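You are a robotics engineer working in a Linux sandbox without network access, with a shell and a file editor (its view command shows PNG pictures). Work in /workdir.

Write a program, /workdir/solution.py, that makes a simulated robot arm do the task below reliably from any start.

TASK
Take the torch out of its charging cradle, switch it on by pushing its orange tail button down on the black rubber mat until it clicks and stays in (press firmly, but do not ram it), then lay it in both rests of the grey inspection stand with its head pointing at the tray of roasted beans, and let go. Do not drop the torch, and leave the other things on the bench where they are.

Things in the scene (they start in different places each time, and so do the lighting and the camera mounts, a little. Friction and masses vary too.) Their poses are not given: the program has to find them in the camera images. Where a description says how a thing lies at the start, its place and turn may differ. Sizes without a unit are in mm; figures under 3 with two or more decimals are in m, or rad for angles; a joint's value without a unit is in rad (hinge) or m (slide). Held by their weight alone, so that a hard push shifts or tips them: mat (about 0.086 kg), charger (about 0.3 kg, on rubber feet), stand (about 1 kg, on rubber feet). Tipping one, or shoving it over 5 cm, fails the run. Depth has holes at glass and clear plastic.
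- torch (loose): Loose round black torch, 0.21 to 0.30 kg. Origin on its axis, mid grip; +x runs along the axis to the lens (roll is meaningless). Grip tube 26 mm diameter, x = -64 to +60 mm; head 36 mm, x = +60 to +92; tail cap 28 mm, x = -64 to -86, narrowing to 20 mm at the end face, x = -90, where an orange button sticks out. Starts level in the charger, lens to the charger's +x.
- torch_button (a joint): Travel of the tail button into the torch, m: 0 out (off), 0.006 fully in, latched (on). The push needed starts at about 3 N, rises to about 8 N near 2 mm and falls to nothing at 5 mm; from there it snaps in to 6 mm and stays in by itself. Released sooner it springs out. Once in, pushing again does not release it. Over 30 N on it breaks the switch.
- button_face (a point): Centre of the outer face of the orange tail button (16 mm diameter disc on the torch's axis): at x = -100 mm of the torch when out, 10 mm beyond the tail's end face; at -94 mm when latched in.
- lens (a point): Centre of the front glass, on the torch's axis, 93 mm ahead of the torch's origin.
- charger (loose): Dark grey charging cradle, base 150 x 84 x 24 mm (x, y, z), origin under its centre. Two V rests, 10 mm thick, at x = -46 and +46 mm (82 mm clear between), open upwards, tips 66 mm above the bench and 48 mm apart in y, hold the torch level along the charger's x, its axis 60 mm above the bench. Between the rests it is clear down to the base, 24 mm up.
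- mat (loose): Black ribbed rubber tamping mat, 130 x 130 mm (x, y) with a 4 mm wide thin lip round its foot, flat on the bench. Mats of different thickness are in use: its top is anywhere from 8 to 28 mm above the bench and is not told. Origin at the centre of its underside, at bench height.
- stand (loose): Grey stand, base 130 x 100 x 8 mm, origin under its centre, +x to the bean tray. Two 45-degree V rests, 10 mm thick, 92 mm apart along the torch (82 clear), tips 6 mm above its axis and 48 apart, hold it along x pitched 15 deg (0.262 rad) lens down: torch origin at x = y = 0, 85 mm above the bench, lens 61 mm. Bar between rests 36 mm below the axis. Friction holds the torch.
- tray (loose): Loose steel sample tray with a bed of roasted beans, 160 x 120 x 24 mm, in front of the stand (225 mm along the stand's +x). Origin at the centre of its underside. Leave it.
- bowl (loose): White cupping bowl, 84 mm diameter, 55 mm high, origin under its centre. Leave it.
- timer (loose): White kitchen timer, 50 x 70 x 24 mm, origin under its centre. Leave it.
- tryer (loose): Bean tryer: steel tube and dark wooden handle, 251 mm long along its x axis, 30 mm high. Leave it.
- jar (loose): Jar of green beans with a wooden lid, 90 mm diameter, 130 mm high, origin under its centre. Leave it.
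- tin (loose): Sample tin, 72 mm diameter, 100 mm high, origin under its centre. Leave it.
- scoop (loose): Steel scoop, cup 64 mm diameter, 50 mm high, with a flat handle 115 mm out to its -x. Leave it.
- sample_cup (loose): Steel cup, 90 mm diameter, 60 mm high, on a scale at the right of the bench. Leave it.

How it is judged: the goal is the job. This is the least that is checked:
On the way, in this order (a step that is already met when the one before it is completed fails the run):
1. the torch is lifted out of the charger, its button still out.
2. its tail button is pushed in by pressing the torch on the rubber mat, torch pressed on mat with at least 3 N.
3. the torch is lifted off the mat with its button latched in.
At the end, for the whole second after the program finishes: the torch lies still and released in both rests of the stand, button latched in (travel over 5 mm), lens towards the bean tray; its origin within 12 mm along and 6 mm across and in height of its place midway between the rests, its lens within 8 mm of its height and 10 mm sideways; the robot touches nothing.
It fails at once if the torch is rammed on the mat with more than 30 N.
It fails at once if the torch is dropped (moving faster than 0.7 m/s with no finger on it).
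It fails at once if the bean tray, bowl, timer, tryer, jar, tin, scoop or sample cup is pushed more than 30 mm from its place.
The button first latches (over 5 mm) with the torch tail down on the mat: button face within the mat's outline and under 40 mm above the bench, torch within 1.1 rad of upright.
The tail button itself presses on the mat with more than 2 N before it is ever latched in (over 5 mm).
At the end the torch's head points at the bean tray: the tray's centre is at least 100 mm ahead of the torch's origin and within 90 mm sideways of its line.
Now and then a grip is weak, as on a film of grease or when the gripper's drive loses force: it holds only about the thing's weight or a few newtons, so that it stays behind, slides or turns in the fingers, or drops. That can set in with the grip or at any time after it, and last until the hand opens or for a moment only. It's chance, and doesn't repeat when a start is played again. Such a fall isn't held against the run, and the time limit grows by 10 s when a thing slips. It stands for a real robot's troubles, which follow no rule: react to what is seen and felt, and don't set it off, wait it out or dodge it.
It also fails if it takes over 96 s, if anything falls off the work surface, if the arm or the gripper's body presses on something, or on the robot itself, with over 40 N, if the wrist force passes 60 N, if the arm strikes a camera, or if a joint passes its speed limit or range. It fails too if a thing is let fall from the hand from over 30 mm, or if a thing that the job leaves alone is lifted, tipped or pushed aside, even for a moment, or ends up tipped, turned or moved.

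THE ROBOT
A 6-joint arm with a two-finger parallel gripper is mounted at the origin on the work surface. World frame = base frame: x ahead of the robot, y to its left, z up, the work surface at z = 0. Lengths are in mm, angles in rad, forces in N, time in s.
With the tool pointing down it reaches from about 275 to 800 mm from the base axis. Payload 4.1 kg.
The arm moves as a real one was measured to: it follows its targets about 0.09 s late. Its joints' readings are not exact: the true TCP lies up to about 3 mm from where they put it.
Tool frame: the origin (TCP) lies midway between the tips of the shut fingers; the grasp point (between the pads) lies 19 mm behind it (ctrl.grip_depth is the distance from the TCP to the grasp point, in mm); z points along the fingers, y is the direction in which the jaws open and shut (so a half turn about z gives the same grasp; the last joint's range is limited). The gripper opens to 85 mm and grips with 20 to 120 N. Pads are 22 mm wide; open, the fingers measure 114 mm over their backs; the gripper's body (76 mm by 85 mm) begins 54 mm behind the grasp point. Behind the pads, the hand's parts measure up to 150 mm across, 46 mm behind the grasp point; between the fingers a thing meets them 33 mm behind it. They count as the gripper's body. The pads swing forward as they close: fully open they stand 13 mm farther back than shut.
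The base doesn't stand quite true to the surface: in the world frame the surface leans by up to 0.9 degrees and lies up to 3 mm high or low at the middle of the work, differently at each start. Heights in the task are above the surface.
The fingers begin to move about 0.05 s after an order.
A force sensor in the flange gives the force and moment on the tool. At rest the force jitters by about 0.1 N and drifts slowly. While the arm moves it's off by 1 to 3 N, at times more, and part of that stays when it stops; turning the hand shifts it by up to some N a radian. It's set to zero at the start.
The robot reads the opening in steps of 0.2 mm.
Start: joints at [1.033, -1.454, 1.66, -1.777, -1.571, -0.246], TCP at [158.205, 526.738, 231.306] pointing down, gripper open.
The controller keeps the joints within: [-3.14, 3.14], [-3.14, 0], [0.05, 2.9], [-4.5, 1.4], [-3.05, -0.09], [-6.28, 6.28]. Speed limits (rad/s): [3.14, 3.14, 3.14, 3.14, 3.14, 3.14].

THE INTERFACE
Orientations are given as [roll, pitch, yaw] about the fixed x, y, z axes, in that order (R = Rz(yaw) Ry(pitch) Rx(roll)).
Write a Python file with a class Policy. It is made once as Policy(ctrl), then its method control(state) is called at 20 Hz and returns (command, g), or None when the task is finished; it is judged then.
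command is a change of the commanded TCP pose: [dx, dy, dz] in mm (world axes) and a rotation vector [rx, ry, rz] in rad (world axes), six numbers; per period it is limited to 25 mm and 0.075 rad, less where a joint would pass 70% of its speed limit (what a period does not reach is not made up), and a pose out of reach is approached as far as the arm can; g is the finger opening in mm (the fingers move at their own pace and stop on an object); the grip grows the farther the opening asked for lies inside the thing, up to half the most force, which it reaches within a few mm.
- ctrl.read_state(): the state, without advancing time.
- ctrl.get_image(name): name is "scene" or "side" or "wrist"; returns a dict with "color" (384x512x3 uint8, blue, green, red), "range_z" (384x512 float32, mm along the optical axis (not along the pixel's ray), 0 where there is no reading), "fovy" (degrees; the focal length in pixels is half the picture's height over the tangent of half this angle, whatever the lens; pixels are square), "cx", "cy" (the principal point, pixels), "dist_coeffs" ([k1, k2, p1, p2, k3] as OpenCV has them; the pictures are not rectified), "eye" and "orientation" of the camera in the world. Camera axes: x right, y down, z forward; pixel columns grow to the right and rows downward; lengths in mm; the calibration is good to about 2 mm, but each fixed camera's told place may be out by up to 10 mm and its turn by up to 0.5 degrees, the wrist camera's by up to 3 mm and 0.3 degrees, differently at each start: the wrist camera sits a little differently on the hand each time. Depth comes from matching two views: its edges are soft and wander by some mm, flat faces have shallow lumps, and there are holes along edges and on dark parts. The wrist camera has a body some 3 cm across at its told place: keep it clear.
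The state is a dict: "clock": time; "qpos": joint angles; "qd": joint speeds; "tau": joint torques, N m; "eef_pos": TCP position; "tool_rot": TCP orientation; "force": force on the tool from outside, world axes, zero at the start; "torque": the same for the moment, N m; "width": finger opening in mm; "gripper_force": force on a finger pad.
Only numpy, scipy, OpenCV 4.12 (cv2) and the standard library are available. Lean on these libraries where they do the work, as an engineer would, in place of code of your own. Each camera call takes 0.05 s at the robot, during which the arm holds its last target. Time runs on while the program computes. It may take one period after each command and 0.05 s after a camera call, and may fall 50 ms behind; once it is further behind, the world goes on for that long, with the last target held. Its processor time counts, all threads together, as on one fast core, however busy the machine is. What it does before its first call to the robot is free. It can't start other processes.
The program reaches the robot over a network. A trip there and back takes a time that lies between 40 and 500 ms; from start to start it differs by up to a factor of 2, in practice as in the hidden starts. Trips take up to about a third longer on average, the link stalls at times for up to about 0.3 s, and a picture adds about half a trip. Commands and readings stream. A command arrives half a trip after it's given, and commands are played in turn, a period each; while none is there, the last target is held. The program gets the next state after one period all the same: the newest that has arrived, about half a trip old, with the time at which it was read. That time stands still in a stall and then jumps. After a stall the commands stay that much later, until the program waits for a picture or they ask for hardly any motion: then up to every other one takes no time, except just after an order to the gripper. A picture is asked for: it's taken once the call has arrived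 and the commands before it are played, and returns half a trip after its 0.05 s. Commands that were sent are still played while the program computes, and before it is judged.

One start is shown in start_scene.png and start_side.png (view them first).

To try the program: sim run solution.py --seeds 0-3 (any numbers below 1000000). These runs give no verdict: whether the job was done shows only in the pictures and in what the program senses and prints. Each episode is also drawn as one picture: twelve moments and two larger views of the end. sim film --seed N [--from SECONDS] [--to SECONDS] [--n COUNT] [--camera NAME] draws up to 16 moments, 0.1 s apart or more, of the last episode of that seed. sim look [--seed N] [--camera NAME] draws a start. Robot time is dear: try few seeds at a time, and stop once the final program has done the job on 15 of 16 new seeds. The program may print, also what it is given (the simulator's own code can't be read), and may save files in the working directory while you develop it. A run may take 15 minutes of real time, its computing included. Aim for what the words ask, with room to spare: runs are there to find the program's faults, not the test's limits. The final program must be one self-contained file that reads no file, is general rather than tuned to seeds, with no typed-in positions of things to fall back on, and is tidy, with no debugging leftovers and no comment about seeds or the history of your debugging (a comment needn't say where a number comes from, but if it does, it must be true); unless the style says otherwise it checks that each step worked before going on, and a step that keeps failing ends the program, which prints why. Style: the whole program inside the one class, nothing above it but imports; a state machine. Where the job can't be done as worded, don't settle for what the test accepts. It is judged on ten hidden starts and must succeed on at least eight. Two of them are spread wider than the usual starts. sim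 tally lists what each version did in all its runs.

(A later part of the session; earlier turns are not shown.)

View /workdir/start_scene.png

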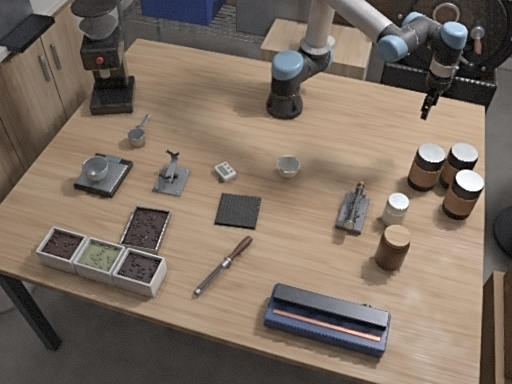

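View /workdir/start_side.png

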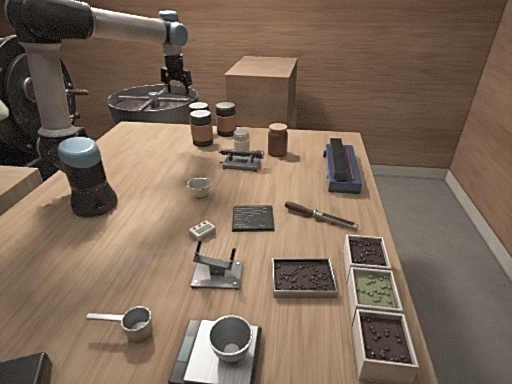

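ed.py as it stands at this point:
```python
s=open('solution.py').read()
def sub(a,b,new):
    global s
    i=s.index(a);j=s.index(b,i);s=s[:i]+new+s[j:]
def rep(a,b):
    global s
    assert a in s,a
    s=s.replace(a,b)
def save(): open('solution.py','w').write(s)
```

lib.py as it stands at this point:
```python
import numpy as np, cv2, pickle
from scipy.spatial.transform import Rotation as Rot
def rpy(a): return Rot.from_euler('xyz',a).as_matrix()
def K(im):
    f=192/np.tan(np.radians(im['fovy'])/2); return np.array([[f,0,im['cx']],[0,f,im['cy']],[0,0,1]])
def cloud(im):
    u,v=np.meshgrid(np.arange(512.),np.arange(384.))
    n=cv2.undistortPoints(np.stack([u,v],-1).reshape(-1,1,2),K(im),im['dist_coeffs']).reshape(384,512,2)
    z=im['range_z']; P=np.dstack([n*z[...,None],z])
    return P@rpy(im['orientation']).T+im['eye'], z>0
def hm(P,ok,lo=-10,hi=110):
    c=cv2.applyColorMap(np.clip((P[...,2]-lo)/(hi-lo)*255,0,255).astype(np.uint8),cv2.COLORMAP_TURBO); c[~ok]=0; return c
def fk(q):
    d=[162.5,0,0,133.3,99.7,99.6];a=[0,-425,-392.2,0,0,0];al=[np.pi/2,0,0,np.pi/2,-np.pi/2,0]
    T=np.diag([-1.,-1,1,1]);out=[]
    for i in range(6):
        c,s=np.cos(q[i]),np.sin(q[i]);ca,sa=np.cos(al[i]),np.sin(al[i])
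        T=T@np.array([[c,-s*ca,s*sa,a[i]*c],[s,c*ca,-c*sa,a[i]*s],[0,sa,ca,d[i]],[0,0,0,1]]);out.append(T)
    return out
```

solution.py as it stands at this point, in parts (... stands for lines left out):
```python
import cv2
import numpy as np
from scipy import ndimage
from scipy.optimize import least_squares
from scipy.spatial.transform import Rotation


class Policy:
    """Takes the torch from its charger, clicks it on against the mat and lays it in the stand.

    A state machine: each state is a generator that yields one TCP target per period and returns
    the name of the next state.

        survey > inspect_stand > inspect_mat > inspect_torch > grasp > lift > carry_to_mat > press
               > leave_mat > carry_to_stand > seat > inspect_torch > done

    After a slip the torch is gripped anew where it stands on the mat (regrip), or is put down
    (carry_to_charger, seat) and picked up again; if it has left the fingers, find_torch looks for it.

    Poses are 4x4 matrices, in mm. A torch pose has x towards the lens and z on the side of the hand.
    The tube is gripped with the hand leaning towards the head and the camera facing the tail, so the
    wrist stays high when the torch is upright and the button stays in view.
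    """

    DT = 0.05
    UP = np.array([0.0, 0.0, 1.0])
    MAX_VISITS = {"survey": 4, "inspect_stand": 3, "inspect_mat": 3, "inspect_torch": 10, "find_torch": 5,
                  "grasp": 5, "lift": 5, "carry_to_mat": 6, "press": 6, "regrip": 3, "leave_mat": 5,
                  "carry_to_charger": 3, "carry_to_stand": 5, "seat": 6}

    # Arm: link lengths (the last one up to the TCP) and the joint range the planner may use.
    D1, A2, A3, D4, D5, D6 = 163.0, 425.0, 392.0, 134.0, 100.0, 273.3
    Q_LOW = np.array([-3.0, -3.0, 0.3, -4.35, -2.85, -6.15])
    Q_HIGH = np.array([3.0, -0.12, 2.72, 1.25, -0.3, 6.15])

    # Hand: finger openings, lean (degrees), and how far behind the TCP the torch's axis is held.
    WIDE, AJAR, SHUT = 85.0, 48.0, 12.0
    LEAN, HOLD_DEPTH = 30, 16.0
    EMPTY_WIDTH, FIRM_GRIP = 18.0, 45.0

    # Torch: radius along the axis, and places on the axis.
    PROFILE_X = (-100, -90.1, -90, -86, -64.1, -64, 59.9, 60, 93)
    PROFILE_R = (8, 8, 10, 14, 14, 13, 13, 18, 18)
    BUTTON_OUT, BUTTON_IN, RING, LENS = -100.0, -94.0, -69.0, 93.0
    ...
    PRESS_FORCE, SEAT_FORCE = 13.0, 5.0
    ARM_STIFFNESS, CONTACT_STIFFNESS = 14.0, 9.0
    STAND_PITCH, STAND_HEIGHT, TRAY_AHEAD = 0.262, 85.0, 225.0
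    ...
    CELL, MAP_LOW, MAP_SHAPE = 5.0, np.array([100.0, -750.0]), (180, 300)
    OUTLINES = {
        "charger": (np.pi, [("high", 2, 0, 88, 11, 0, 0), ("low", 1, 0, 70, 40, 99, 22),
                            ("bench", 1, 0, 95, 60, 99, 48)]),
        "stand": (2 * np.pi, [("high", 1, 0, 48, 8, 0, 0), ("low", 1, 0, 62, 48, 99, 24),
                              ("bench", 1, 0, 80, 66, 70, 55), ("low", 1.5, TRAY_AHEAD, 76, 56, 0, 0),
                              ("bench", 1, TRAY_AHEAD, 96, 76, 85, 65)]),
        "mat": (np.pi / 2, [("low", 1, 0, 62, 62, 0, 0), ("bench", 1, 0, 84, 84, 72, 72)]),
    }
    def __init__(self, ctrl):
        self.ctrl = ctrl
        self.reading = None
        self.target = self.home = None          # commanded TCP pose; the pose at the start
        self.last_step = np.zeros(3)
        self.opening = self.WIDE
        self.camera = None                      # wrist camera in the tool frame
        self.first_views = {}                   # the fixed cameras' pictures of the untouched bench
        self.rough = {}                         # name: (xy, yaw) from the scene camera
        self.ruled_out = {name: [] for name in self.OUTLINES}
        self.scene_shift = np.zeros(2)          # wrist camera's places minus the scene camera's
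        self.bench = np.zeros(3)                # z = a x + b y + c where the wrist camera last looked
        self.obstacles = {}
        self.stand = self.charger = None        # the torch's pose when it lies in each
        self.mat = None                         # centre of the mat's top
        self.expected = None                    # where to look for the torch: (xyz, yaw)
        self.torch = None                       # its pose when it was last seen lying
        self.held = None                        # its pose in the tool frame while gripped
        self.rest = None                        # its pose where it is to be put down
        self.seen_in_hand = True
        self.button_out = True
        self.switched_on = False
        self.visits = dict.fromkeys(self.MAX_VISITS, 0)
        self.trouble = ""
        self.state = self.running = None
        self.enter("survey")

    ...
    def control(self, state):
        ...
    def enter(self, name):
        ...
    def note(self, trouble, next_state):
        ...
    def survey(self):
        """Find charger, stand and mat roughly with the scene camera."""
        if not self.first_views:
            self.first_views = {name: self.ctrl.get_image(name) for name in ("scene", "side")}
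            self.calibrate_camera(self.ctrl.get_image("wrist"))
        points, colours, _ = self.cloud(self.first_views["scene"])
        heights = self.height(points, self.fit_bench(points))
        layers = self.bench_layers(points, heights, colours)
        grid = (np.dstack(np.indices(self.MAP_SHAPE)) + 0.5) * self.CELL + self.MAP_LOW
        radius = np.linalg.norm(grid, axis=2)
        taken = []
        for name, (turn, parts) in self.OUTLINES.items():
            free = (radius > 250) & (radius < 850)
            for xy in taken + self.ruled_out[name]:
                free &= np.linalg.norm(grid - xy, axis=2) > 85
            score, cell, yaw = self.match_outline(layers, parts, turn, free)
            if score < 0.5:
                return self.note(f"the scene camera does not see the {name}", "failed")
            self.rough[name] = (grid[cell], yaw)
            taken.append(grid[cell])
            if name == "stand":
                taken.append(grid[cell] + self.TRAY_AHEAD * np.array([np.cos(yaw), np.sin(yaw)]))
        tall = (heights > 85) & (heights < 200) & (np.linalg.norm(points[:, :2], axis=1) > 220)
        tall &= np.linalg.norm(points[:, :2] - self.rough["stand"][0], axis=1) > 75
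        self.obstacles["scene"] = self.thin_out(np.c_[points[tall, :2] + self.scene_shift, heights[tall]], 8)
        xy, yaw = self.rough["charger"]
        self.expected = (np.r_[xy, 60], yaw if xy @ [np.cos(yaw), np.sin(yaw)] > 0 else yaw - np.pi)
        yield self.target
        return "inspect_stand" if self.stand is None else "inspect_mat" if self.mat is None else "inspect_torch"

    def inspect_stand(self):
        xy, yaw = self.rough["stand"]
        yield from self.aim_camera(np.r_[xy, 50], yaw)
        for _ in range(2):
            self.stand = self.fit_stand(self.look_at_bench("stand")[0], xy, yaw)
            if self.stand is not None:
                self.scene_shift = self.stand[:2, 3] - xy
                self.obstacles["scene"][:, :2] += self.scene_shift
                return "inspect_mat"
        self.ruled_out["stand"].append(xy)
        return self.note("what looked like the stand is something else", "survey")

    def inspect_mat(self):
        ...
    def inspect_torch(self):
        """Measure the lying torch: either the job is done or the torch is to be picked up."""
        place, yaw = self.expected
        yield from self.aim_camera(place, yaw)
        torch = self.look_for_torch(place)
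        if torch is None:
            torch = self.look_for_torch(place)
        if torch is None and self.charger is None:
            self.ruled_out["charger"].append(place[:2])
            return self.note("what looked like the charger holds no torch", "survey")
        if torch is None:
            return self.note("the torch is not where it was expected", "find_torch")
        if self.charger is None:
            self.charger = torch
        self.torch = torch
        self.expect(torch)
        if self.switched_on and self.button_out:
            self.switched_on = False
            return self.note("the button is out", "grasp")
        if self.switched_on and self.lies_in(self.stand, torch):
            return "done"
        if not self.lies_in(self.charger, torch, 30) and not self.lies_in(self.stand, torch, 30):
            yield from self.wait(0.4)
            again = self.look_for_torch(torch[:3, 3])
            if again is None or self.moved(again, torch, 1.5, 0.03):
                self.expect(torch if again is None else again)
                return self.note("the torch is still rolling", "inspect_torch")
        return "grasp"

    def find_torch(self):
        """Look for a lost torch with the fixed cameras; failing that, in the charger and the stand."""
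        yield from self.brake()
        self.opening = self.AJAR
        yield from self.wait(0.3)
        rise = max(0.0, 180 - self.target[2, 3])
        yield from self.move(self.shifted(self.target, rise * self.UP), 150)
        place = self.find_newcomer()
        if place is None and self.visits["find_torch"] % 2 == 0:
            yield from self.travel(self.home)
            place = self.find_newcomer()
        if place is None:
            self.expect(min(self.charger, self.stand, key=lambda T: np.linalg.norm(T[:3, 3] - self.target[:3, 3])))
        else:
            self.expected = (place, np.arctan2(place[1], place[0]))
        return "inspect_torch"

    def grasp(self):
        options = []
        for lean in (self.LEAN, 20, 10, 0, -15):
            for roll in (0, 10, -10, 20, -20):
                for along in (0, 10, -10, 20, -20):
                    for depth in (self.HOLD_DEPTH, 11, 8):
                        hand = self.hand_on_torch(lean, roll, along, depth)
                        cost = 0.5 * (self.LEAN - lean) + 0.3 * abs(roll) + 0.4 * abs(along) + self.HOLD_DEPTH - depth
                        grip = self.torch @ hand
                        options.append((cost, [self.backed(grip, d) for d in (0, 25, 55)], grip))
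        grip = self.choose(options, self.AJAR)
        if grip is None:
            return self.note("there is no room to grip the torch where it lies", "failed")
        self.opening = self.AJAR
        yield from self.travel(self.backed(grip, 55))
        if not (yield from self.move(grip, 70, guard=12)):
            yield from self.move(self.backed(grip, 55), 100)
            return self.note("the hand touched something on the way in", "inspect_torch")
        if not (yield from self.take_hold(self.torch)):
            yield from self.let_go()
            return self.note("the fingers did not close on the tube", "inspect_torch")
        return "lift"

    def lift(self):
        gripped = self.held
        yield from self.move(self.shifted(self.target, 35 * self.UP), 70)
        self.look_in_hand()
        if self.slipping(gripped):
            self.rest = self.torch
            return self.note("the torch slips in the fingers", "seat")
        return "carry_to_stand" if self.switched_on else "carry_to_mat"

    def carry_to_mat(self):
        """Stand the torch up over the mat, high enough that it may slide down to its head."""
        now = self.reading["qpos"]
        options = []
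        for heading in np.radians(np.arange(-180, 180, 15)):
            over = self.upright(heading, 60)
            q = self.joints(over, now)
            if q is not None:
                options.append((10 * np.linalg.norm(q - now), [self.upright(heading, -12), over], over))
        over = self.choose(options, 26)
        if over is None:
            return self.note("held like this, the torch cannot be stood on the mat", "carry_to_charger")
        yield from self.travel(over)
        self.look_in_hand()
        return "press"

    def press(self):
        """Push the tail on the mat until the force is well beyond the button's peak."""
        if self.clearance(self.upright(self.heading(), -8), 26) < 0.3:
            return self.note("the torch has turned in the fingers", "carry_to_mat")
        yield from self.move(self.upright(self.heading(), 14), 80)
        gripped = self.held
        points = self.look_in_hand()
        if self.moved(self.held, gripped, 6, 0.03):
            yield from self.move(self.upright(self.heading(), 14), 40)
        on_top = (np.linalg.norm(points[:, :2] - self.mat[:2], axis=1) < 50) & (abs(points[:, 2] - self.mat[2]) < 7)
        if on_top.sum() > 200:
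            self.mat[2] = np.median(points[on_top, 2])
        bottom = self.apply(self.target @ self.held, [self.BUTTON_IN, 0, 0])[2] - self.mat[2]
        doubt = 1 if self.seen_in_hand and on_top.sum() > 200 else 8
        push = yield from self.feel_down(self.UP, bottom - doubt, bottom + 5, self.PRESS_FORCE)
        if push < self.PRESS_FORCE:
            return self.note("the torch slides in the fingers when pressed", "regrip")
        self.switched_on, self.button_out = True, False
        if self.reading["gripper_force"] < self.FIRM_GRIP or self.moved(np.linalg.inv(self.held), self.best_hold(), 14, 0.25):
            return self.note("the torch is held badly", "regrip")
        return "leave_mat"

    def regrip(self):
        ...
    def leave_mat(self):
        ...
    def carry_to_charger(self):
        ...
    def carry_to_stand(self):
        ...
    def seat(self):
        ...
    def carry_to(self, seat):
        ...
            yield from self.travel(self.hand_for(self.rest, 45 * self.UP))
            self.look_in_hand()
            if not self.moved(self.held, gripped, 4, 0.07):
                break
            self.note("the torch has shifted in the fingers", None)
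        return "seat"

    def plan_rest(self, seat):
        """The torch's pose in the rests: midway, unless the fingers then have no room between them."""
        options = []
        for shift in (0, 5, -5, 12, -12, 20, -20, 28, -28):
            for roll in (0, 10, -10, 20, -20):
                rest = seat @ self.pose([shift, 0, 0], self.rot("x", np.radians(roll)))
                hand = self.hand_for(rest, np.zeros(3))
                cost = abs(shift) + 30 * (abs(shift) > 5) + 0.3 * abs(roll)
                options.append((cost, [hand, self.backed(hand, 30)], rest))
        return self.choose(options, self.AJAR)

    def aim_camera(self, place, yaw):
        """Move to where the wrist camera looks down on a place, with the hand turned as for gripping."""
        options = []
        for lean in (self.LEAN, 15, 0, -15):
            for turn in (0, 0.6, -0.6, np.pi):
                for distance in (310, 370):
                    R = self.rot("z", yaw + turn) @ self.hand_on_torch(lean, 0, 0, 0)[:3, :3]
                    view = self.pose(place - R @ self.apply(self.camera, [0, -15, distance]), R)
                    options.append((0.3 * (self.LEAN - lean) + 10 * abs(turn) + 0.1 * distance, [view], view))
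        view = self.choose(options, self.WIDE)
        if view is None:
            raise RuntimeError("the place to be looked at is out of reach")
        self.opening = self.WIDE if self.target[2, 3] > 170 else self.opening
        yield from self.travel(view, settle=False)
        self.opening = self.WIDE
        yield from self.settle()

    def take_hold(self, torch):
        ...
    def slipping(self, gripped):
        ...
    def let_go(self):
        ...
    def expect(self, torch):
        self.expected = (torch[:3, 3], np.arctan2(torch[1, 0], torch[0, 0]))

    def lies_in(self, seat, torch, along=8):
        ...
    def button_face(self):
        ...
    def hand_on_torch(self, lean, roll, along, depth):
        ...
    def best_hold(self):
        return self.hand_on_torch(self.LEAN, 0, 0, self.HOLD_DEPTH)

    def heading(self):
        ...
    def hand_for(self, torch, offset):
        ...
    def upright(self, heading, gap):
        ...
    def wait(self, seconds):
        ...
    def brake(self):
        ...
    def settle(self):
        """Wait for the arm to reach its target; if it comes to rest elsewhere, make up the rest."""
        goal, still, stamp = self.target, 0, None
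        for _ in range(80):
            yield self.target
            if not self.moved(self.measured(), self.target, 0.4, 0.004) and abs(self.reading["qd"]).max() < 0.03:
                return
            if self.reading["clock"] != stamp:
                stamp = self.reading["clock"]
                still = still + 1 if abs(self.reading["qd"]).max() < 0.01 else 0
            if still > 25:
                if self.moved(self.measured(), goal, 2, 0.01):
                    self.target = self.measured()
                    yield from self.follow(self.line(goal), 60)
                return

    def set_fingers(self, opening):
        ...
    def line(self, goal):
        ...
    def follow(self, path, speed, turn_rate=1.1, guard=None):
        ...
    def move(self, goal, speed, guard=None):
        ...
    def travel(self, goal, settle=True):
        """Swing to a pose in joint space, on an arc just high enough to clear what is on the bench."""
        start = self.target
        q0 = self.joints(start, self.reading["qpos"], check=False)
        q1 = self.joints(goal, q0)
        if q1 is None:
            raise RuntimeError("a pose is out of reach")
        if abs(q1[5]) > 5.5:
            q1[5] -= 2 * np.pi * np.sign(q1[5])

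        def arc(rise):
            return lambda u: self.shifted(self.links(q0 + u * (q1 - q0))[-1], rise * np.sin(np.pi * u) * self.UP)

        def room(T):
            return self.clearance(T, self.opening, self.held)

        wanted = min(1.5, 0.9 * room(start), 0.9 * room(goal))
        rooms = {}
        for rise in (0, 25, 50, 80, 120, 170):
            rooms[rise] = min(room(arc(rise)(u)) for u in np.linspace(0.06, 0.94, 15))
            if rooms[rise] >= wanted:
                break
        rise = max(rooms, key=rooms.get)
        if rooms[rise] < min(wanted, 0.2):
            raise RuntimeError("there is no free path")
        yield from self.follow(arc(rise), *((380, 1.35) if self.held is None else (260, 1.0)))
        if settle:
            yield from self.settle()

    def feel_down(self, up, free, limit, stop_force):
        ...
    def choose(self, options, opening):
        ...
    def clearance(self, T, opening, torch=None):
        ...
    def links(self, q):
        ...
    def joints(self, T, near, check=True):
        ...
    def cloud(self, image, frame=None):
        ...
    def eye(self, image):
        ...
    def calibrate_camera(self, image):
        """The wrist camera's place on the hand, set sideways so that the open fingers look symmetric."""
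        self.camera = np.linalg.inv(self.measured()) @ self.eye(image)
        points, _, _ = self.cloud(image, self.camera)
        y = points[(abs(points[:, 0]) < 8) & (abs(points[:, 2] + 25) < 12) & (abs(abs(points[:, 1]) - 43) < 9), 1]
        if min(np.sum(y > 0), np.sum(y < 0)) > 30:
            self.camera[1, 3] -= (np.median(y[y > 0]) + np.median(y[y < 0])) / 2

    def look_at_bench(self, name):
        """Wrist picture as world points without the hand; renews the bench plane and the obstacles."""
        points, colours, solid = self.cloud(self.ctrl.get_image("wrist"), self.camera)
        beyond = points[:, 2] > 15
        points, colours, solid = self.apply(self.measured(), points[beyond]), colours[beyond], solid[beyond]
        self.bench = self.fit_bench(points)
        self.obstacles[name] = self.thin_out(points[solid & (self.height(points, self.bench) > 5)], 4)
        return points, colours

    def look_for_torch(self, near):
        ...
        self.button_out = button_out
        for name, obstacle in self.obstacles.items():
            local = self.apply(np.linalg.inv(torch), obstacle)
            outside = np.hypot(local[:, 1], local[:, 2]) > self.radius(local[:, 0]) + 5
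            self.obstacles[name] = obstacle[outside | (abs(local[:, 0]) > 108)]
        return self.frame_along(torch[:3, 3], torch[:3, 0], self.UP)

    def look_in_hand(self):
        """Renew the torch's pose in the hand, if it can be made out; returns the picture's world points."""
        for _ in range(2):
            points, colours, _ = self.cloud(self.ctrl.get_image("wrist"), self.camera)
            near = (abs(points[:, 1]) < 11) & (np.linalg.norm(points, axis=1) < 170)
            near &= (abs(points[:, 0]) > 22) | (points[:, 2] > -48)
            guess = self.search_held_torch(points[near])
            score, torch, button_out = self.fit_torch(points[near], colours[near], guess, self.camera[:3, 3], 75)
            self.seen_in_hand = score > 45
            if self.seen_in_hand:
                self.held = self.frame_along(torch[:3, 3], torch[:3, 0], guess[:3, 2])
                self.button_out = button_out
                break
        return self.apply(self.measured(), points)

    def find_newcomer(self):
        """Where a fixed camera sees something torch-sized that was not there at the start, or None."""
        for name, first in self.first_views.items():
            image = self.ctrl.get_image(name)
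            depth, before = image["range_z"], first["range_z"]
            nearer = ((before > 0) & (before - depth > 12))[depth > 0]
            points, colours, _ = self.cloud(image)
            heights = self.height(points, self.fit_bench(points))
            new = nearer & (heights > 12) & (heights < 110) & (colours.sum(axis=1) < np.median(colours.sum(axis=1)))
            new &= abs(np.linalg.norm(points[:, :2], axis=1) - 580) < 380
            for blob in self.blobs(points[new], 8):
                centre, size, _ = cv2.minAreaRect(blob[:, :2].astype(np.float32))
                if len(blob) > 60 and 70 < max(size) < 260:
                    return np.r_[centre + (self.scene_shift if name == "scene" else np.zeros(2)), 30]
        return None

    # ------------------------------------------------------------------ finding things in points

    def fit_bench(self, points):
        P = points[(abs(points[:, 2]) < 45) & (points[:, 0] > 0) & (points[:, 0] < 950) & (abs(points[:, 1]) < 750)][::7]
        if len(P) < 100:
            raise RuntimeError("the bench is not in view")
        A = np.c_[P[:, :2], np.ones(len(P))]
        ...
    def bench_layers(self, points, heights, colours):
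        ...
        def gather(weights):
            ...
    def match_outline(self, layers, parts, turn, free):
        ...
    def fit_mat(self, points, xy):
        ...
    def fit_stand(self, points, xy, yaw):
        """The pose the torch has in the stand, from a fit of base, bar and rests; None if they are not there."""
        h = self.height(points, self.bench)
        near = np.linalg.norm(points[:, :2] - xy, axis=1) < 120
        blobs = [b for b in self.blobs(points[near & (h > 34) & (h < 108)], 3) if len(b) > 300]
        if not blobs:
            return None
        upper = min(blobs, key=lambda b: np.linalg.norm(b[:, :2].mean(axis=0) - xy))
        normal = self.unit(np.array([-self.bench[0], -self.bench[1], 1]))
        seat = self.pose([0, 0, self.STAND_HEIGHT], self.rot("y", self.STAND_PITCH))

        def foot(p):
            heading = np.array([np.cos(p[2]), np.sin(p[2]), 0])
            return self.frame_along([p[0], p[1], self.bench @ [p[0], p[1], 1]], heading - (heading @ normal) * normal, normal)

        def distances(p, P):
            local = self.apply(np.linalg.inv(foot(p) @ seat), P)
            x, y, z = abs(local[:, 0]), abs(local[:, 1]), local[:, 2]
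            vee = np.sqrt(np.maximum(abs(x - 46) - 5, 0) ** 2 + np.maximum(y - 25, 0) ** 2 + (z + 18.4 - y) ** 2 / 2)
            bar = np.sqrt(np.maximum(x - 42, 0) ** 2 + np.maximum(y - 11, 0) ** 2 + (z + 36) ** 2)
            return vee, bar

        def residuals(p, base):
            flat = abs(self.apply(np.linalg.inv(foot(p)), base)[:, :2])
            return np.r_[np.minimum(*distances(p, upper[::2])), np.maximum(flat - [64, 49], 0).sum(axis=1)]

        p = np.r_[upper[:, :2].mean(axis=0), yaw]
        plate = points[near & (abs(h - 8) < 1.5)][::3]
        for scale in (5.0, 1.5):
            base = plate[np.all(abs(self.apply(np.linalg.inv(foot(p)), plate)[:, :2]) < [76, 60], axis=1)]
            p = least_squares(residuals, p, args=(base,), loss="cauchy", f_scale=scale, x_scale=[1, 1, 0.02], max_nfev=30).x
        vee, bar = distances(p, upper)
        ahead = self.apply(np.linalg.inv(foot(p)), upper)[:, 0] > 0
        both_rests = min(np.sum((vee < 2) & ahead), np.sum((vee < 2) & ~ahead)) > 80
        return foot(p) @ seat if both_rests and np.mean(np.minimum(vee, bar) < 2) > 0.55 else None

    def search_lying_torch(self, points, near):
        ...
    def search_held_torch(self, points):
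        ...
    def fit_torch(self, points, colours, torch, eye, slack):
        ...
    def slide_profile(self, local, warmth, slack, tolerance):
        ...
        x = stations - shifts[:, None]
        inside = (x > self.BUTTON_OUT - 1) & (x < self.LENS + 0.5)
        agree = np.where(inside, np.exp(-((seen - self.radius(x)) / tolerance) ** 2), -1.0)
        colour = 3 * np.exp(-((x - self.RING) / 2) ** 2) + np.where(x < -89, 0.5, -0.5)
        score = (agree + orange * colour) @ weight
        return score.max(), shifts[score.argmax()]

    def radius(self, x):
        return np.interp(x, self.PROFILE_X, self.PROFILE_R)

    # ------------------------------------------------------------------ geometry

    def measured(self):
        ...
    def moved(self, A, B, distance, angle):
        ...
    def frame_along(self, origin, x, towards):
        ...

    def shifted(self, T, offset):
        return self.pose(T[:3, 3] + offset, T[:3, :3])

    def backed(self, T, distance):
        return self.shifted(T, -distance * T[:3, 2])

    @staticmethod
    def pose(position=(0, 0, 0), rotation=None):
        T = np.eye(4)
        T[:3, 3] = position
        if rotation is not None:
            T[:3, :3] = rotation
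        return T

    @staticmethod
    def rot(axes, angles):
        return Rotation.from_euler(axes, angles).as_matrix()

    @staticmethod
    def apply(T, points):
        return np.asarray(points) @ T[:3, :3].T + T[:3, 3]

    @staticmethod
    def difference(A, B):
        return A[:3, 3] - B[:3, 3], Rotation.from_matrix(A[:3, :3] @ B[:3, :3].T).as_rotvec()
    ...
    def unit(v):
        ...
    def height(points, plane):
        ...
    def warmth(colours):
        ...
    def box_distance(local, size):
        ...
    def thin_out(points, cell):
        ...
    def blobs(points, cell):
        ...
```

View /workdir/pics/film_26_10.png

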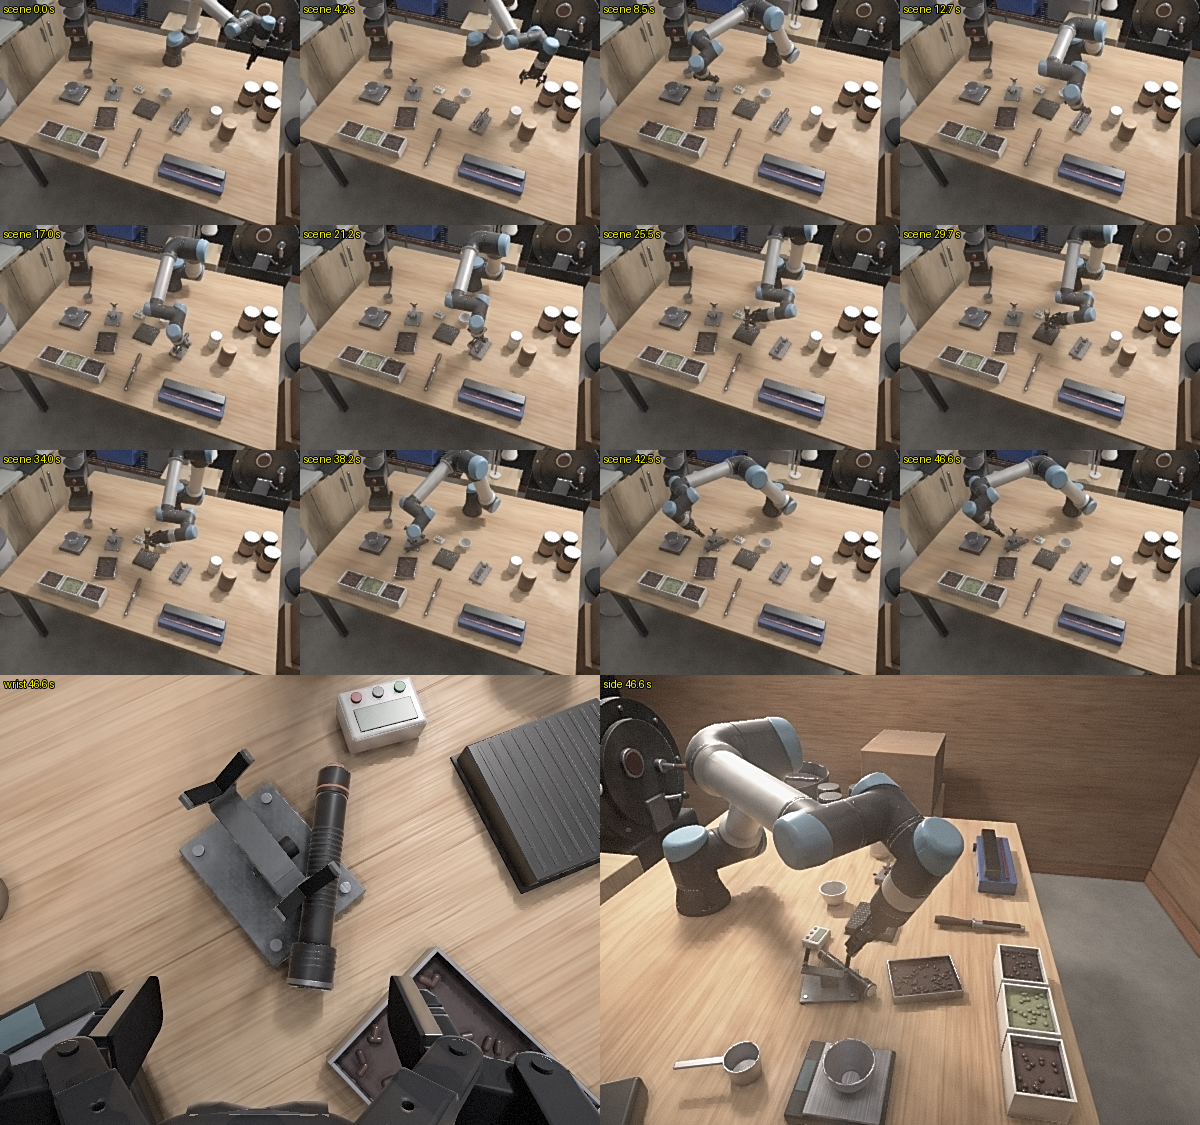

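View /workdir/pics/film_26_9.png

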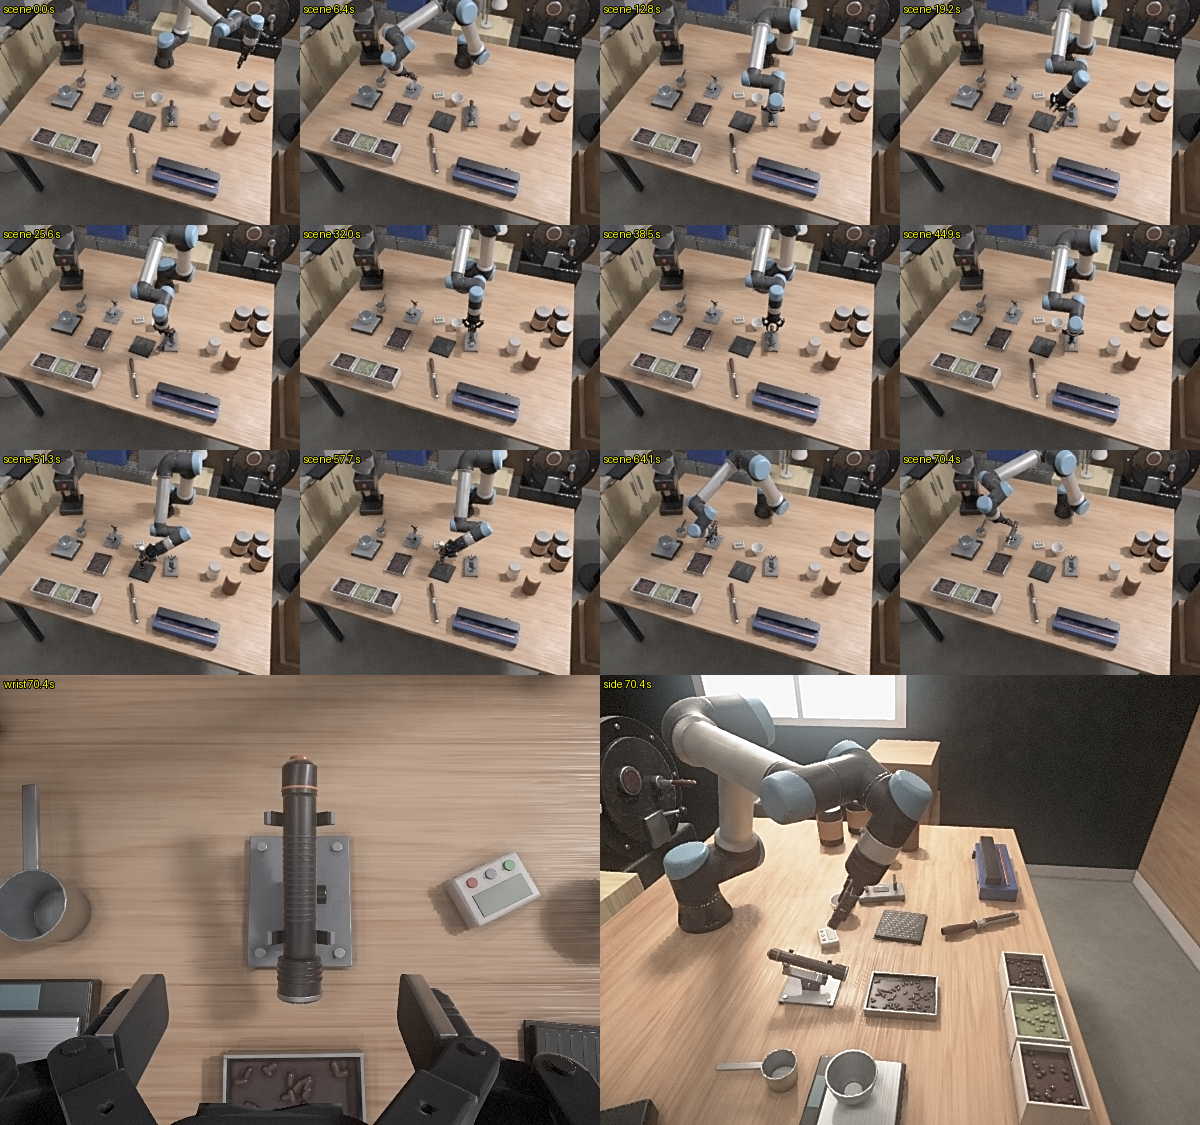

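```bash
cd /workdir; python3 - <<'E'
from ed import *
# camera pose at the picture
rep("        self.camera = None                      # wrist camera in the tool frame\n",
    "        self.camera = self.told_camera = None   # wrist camera in the tool frame: corrected, and as told\n")
rep('''        self.camera = np.linalg.inv(self.measured()) @ self.eye(image)
''','''        self.told_camera = np.linalg.inv(self.measured()) @ self.eye(image)
        self.camera = self.told_camera.copy()
''')
sub("    def look_at_bench","    def look_in_hand",'''    def wrist_picture(self):
        """The wrist camera's cloud in the tool frame, and the tool's pose at that moment."""
        image = self.ctrl.get_image("wrist")
        return *self.cloud(image, self.camera), self.eye(image) @ np.linalg.inv(self.told_camera)

    def look_at_bench(self, name):
        """Wrist picture as world points without the hand; renews the bench plane and the obstacles."""
        points, colours, solid, tool = self.wrist_picture()
        beyond = points[:, 2] > 15
        points, colours, solid = self.apply(tool, points[beyond]), colours[beyond], solid[beyond]
        self.bench = self.fit_bench(points)
        self.obstacles[name] = self.thin_out(points[solid & (self.height(points, self.bench) > 5)], 4)
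        return points, colours

    def look_for_torch(self, near):
        """The pose of the torch lying near a place, or None. The stand is measured anew if it is beside it."""
        points, colours = self.look_at_bench("torch")
        guess = self.search_lying_torch(points, near)
        eye = (self.measured() @ self.camera)[:3, 3]
        fits = [self.fit_torch(points, colours, guess @ self.pose(rotation=self.rot("z", turn)), eye, 16)
                for turn in (0, np.pi)]
        score, torch, button_out = max(fits, key=lambda fit: fit[0])
        if score < 120:
            del self.obstacles["torch"]
            return None
        self.button_out = button_out
        self.obstacles = {name: self.without_torch(cloud, torch) for name, cloud in self.obstacles.items()}
        if np.linalg.norm((torch - self.stand)[:2, 3]) < 120:
            stand = self.fit_stand(self.without_torch(points, torch), self.stand[:2, 3], self.yaw(self.stand))
            if stand is not None and not self.moved(stand, self.stand, 40, 0.4):
                self.stand = stand
        return self.frame_along(torch[:3, 3], torch[:3, 0], self.UP)

''')
rep('''            points, colours, _ = self.cloud(self.ctrl.get_image("wrist"), self.camera)
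            near =''','''            points, colours, _, tool = self.wrist_picture()
            near =''')
rep("        return self.apply(self.measured(), points)\n","        return self.apply(tool, points)\n")
sub("    def find_newcomer","    # ------------------------------------------------------------------ finding",'''    def newcomers(self):
        """Yields the places where a fixed camera sees something torch-sized that was not there at the start."""
        for name, first in self.first_views.items():
            image = self.ctrl.get_image(name)
            depth, before = image["range_z"], first["range_z"]
            nearer = ((before > 0) & (before - depth > 12))[depth > 0]
            points, colours, solid = self.cloud(image)
            heights, shade = self.height(points, self.fit_bench(points)), colours.sum(axis=1)
            new = nearer & solid & (heights > 12) & (heights < 110) & (shade < np.median(shade))
            new &= abs(np.linalg.norm(points[:, :2], axis=1) - 580) < 380
            for blob in self.blobs(points[new], 10):
                centre, size, _ = cv2.minAreaRect(blob[:, :2].astype(np.float32))
                if len(blob) > 40 and 60 < max(size) < 260:
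                    yield np.r_[centre + (self.scene_shift if name == "scene" else np.zeros(2)), 30]

''')
sub("        place = self.find_newcomer()\n        if place is None and","    def grasp",'''        if len(self.ruled_out["torch"]) > 0:
            yield from self.travel(self.home)

        def untried(place):
            return all(np.linalg.norm(place[:2] - xy) > 40 for xy in self.ruled_out["torch"])

        place = next(filter(untried, self.newcomers()), None)
        if place is not None:
            self.expected = (place, np.arctan2(place[1], place[0]))
            return "inspect_torch"
        for seat in sorted((self.charger, self.stand), key=lambda T: np.linalg.norm((T - self.target)[:3, 3])):
            if untried(seat[:3, 3]):
                self.expect(seat)
                return "inspect_torch"
        return self.note("the torch is nowhere to be seen", "failed")

''')
rep("{name: [] for name in self.OUTLINES}",'{name: [] for name in (*self.OUTLINES, "torch")}')
rep('''        if torch is None:
            return self.note("the torch is not where it was expected", "find_torch")
''','''        if torch is None:
            self.ruled_out["torch"].append(place[:2])
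            return self.note("the torch is not where it was expected", "find_torch")
        self.ruled_out["torch"].clear()
''')
rep("(torch[:3, 3], np.arctan2(torch[1, 0], torch[0, 0]))","(torch[:3, 3], self.yaw(torch))")
rep('''    @staticmethod
    def unit(''','''    @staticmethod
    def yaw(T):
        return np.arctan2(T[1, 0], T[0, 0])

    @staticmethod
    def unit(''')
rep('''    def radius(self, x):''','''    def without_torch(self, points, torch):
        x, y, z = self.apply(np.linalg.inv(torch), points).T
        return points[(np.hypot(y, z) > self.radius(x) + 5) | (abs(x) > 108)]

    def radius(self, x):''')
rep('''        blobs = [b for b in self.blobs(points[near & (h > 34) & (h < 108)], 3) if len(b) > 300]
        if not blobs:
            return None
        upper = min(blobs, key=lambda b: np.linalg.norm(b[:, :2].mean(axis=0) - xy))
''','''        blobs = self.blobs(points[near & (h > 34) & (h < 108)], 3)
        blobs = [b for b in blobs if len(b) > 30 and np.linalg.norm(b[:, :2].mean(axis=0) - xy) < 66]
        if not blobs:
            return None
        upper = np.vstack(blobs)
''')
rep("np.sum((vee < 2) & ~ahead)) > 80","np.sum((vee < 2) & ~ahead)) > 60")
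rep("np.mean(np.minimum(vee, bar) < 2) > 0.55","np.mean(np.minimum(vee, bar) < 2) > 0.45")
# obstacles from the scene camera
sub("        tall = (heights > 85)","        xy, yaw = self.rough[\"charger\"]",'''        apart = np.min([np.linalg.norm(points[:, :2] - xy, axis=1) for xy, _ in self.rough.values()], axis=0)
        tall = solid & (heights < 200) & (((heights > 85) & (apart > 75)) | ((heights > 35) & (apart > 140)))
        tall &= np.linalg.norm(points[:, :2], axis=1) > 220
        self.obstacles["scene"] = self.thin_out(np.c_[points[tall, :2] + self.scene_shift, heights[tall]], 10)
''')
rep('points, colours, _ = self.cloud(self.first_views["scene"])','points, colours, solid = self.cloud(self.first_views["scene"])')
sub("        wanted = min(1.5, 0.9","        yield from self.follow(arc(rise)",'''        steps = np.linspace(0.06, 0.94, 15)
        wanted = np.minimum(1.5, np.minimum(0.9 * room(start) + 3 * steps, 0.9 * room(goal) + 3 * (1 - steps)))
        spare = {}
        for rise in (0, 25, 50, 80, 120, 170):
            spare[rise] = np.min([room(arc(rise)(u)) for u in steps] - wanted)
            if spare[rise] >= 0:
                break
        rise = max(spare, key=spare.get)
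        if spare[rise] < -1.2:
            raise RuntimeError("there is no free path")
''')
rep("self.target, 0.4, 0.004) and abs(self.reading[\"qd\"]).max() < 0.03","self.target, 0.8, 0.005) and abs(self.reading[\"qd\"]).max() < 0.02")
rep("bottom = self.apply(self.target @ self.held,","bottom = self.apply(self.measured() @ self.held,")
sub("        options = []\n        for lean in (self.LEAN, 20, 10","        grip = self.choose",'''        """Grip the tube as near to the best hold as the things round it allow."""
        options = []
        for lean, roll, along, depth in product((self.lean, 20, 10, 0, -15), (0, 10, -10, 20, -20, 35, -35),
                                                (0, 10, -10, 20, -20, 35, -35, -48), (self.HOLD_DEPTH, 11, 8)):
            cost = 0.5 * abs(self.lean - lean) + 0.3 * abs(roll) + 0.4 * abs(along) + self.HOLD_DEPTH - depth
            grip = self.torch @ self.hand_on_torch(lean, roll, along, depth)
            options.append((cost, [self.backed(grip, d) for d in (0, 25, 55)], grip))
''')
rep("import cv2\n","from itertools import product\n\nimport cv2\n")
rep('''        gripped = self.held
        yield from self.move(self.shifted(self.target, 35 * self.UP), 70)
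''','''        gripped = self.held
        for step in self.plan_way_out():
            yield from self.move(self.shifted(self.target, step), 70)
''')
rep('''    def plan_rest(self, seat):''','''    def plan_way_out(self):
        """The moves that free the torch: straight up, or first sideways if something hangs over it."""
        obstacles = np.vstack(list(self.obstacles.values()))
        obstacles = obstacles[np.linalg.norm(obstacles - self.torch[:3, 3], axis=1) < 220]
        across = self.unit(np.cross(self.UP, self.torch[:3, 0]))

        def hits(steps):
            count, offset = 0, np.zeros(3)
            for step in steps:
                for share in (0.35, 0.7, 1.0):
                    x, y, z = self.apply(np.linalg.inv(self.shifted(self.torch, offset + share * step)), obstacles).T
                    count += np.sum((np.hypot(y, z) < self.radius(x)) & (abs(x) < 97))
                offset = offset + step
            return count

        if hits([35 * self.UP, 35 * self.UP]) < 4:
            return [35 * self.UP]
        return min(([side * across + 10 * self.UP, 70 * self.UP] for side in (0, 20, -20, 35, -35, 50, -50)), key=hits)

    def plan_rest(self, seat):''')
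rep('''        for shift in (0, 5, -5, 12, -12, 20, -20, 28, -28):
            for roll in (0, 10, -10, 20, -20):
                rest = seat @ self.pose([shift, 0, 0], self.rot("x", np.radians(roll)))
                hand = self.hand_for(rest, np.zeros(3))
                cost = abs(shift) + 30 * (abs(shift) > 5) + 0.3 * abs(roll)
                options.append((cost, [hand, self.backed(hand, 30)], rest))
''','''        for shift, roll in product((0, 5, -5, 12, -12, 20, -20, 28, -28), (0, 10, -10, 20, -20)):
            rest = seat @ self.pose([shift, 0, 0], self.rot("x", np.radians(roll)))
            hand = self.hand_for(rest, np.zeros(3))
            cost = abs(shift) + 30 * (abs(shift) > 5) + 0.3 * abs(roll)
            options.append((cost, [hand, self.backed(hand, 55), self.shifted(hand, 45 * self.UP)], rest))
''')
rep('''        for lean in (self.LEAN, 15, 0, -15):
            for turn in (0, 0.6, -0.6, np.pi):
                for distance in (310, 370):
                    R = self.rot("z", yaw + turn) @ self.hand_on_torch(lean, 0, 0, 0)[:3, :3]
                    view = self.pose(place - R @ self.apply(self.camera, [0, -15, distance]), R)
                    options.append((0.3 * (self.LEAN - lean) + 10 * abs(turn) + 0.1 * distance, [view], view))
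''','''        for lean, turn, distance in product((30, 15, 0, -15), (0, 0.6, -0.6, np.pi), (310, 370)):
            R = self.rot("z", yaw + turn) @ self.hand_on_torch(lean, 0, 0, 0)[:3, :3]
            view = self.pose(place - R @ self.apply(self.camera, [0, -15, distance]), R)
            options.append((0.1 * distance - 0.3 * lean + 10 * abs(turn), [view], view))
''')
rep("self.hand_on_torch(self.LEAN, 0, 0, self.HOLD_DEPTH)","self.hand_on_torch(self.lean, 0, 0, self.HOLD_DEPTH)")
rep('''    # Hand: finger openings, lean (degrees), and how far behind the TCP the torch's axis is held.''','''    # Hand: finger openings; leans towards the head (degrees, best first); how far behind the TCP the
    # torch's axis is held; the opening and the pad force below which the hand is empty or the grip weak.''')
rep("LEAN, HOLD_DEPTH = 30, 16.0","LEANS, HOLD_DEPTH = (30, 25, 20, 15, 10), 16.0")
rep("        self.seen_in_hand = True\n        self.button_out","        self.lean = self.LEANS[0]\n        self.seen_in_hand = True\n        self.button_out")
rep('''                self.obstacles["scene"][:, :2] += self.scene_shift
''','''                self.obstacles["scene"][:, :2] += self.scene_shift
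                self.lean = self.plan_lean()
''')
rep('''    def plan_way_out(self):''','''    def plan_lean(self):
        """The best lean of the hand with which the arm still reaches the stand."""
        for lean in self.LEANS:
            if self.joints(self.backed(self.stand @ self.hand_on_torch(lean, 0, 0, 0), 55), np.zeros(6)) is not None:
                return lean
        raise RuntimeError("the stand is out of reach")

    def plan_way_out(self):''')
save()
E
cat > t4.py <<'E'
from lib import *
from solution import Policy
import glob,time
np.set_printoptions(precision=2,suppress=True,linewidth=200)
class C:
    def get_image(s,n): return s.im
for f in sorted(glob.glob('logs/*.pkl')):
    d=pickle.load(open(f,'rb'));c=C();p=Policy(c);P=d['pics']
    p.reading=P[2][2];p.calibrate_camera(P[2][3]);p.first_views={'scene':P[0][3],'side':P[1][3]}
    next(p.running)
    c.im=P[3][3];p.reading=P[3][2];S=p.stand=p.fit_stand(p.look_at_bench('stand')[0],*p.rough['stand'])
    p.scene_shift=S[:2,3]-p.rough['stand'][0];p.obstacles['scene'][:,:2]+=p.scene_shift
    out=[f,(S-d['stand'])[:3,3],len(p.obstacles['scene'])]
    last=[x for x in P if x[1]=='inspect_torch'][-1]
    if last[2]['clock']>30:
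        c.im=last[3];p.reading=last[2];T=p.look_for_torch(S[:3,3]+([40,0,0] if '44423' in f else 0))
        out+=[p.stand is not S,(np.linalg.inv(S)@p.stand)[:3,3],round(np.degrees(p.yaw(p.stand)-p.yaw(S)),2),p.lies_in(p.stand,T)]
        if '44423' in f:
            p.torch=T;p.target=p.measured();t=time.time();g=p.grasp();ch=p.choose
            def w(*a):
                r=ch(*a);H=np.linalg.inv(T)@r;print('grip',H[:3,3],H[:3,2],p.clearance(r,48),time.time()-t);return r
            p.choose=w;next(g);print(p.plan_way_out())
    print(*out)
    for x in P:
        if x[1]=='find_torch' and x[0]=='scene':
            c.im=x[3];p.first_views={'scene':P[0][3]};print('  new',list(p.newcomers()))
p.obstacles={'a':np.zeros((1,3))};p.bench=np.zeros(3)
for r in range(300,800,40):
    row=[]
    for yaw in(-1,-.5,0,.5,1):
        p.stand=p.pose([r,0,85],p.rot('yz',[.262,yaw]))
        try: row.append(p.plan_lean())
        except RuntimeError: row.append(None)
    ok=[]
    for lean in p.LEANS:
        p.mat=np.array([r,0,8.]);p.held=np.linalg.inv(p.hand_on_torch(lean,0,0,16))
        ok.append(sum(min(p.clearance(p.upright(h,g),26) for g in(-12,60))>.6 for h in np.radians(np.arange(-180,180,15))))
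    print(r,row,np.array(ok))
E
python3 t4.py
```

```text
logs/12796.pkl [ 0.   -0.04  0.07] 4132 True [-1.09 -0.01 -0.31] -0.15 True
logs/16446.pkl [-0.17 -0.15  0.02] 3866 False [ 0. -0. -0.] 0.0 True
logs/36879.pkl [ 0.01 -0.    0.07] 3867 False [ 0.  0. -0.] 0.0 True
logs/39993.pkl [-0.08 -0.1   0.01] 4373 False [ 0.  0. -0.] 0.0 True
logs/40028.pkl [-0.05  0.02  0.07] 4009
logs/41392.pkl [-0.03 -0.03  0.02] 4040
grip [-48.    -2.74  -7.52] [-0.   -0.34 -0.94] 1.1132364612705672 10.482949018478394
[array([20.14, 28.63, 10.  ]), array([ 0.,  0., 70.])]
logs/44423.pkl [-0.03  0.01  0.05] 4118 True [-0.54 -0.24 -0.11] -0.03 False
  new [array([ 154.94, -616.7 ,   30.  ])]
logs/48203.pkl [-0.07 -0.15  0.02] 4037 False [0. 0. 0.] 0.0 True
  new [array([558.31, 146.  ,  30.  ]), array([ 609.39, -252.93,   30.  ])]
logs/78392.pkl [-0.04 -0.09  0.04] 4133 False [0. 0. 0.] 0.0 True
logs/87887.pkl [-0.05 -0.07  0.04] 4201 False [ 0. -0. -0.] 0.0 True
logs/90810.pkl [-0.09  0.03  0.07] 4179 False [-0.  0.  0.] 0.0 True
logs/98193.pkl [-0.11 -0.12  0.01] 4137 False [ 0. -0.  0.] 0.0 True
300 [30, 30, 30, 30, 30] [16 16 16 15 15]
340 [30, 30, 30, 30, 30] [17 17 18 16 16]
380 [30, 30, 30, 30, 30] [18 19 18 16 16]
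420 [30, 30, 30, 30, 30] [19 19 17 16 16]
460 [30, 30, 30, 30, 30] [20 19 17 16 15]
500 [30, 30, 30, 30, 30] [24 20 18 15 14]
540 [30, 30, 30, 30, 30] [24 20 17 15 14]
580 [30, 30, 30, 30, 30] [24 19 17 14 10]
620 [30, 30, 30, 30, 30] [23 16 12  9  8]
660 [30, 25, 20, 25, 30] [19 13 10  7  6]
700 [30, 15, 10, 15, 30] [17 12  9  5  4]
740 [20, 10, None, 10, 25] [15 10  8  5  3]
780 [10, None, None, None, 10] [14  9  5  3  2]
```

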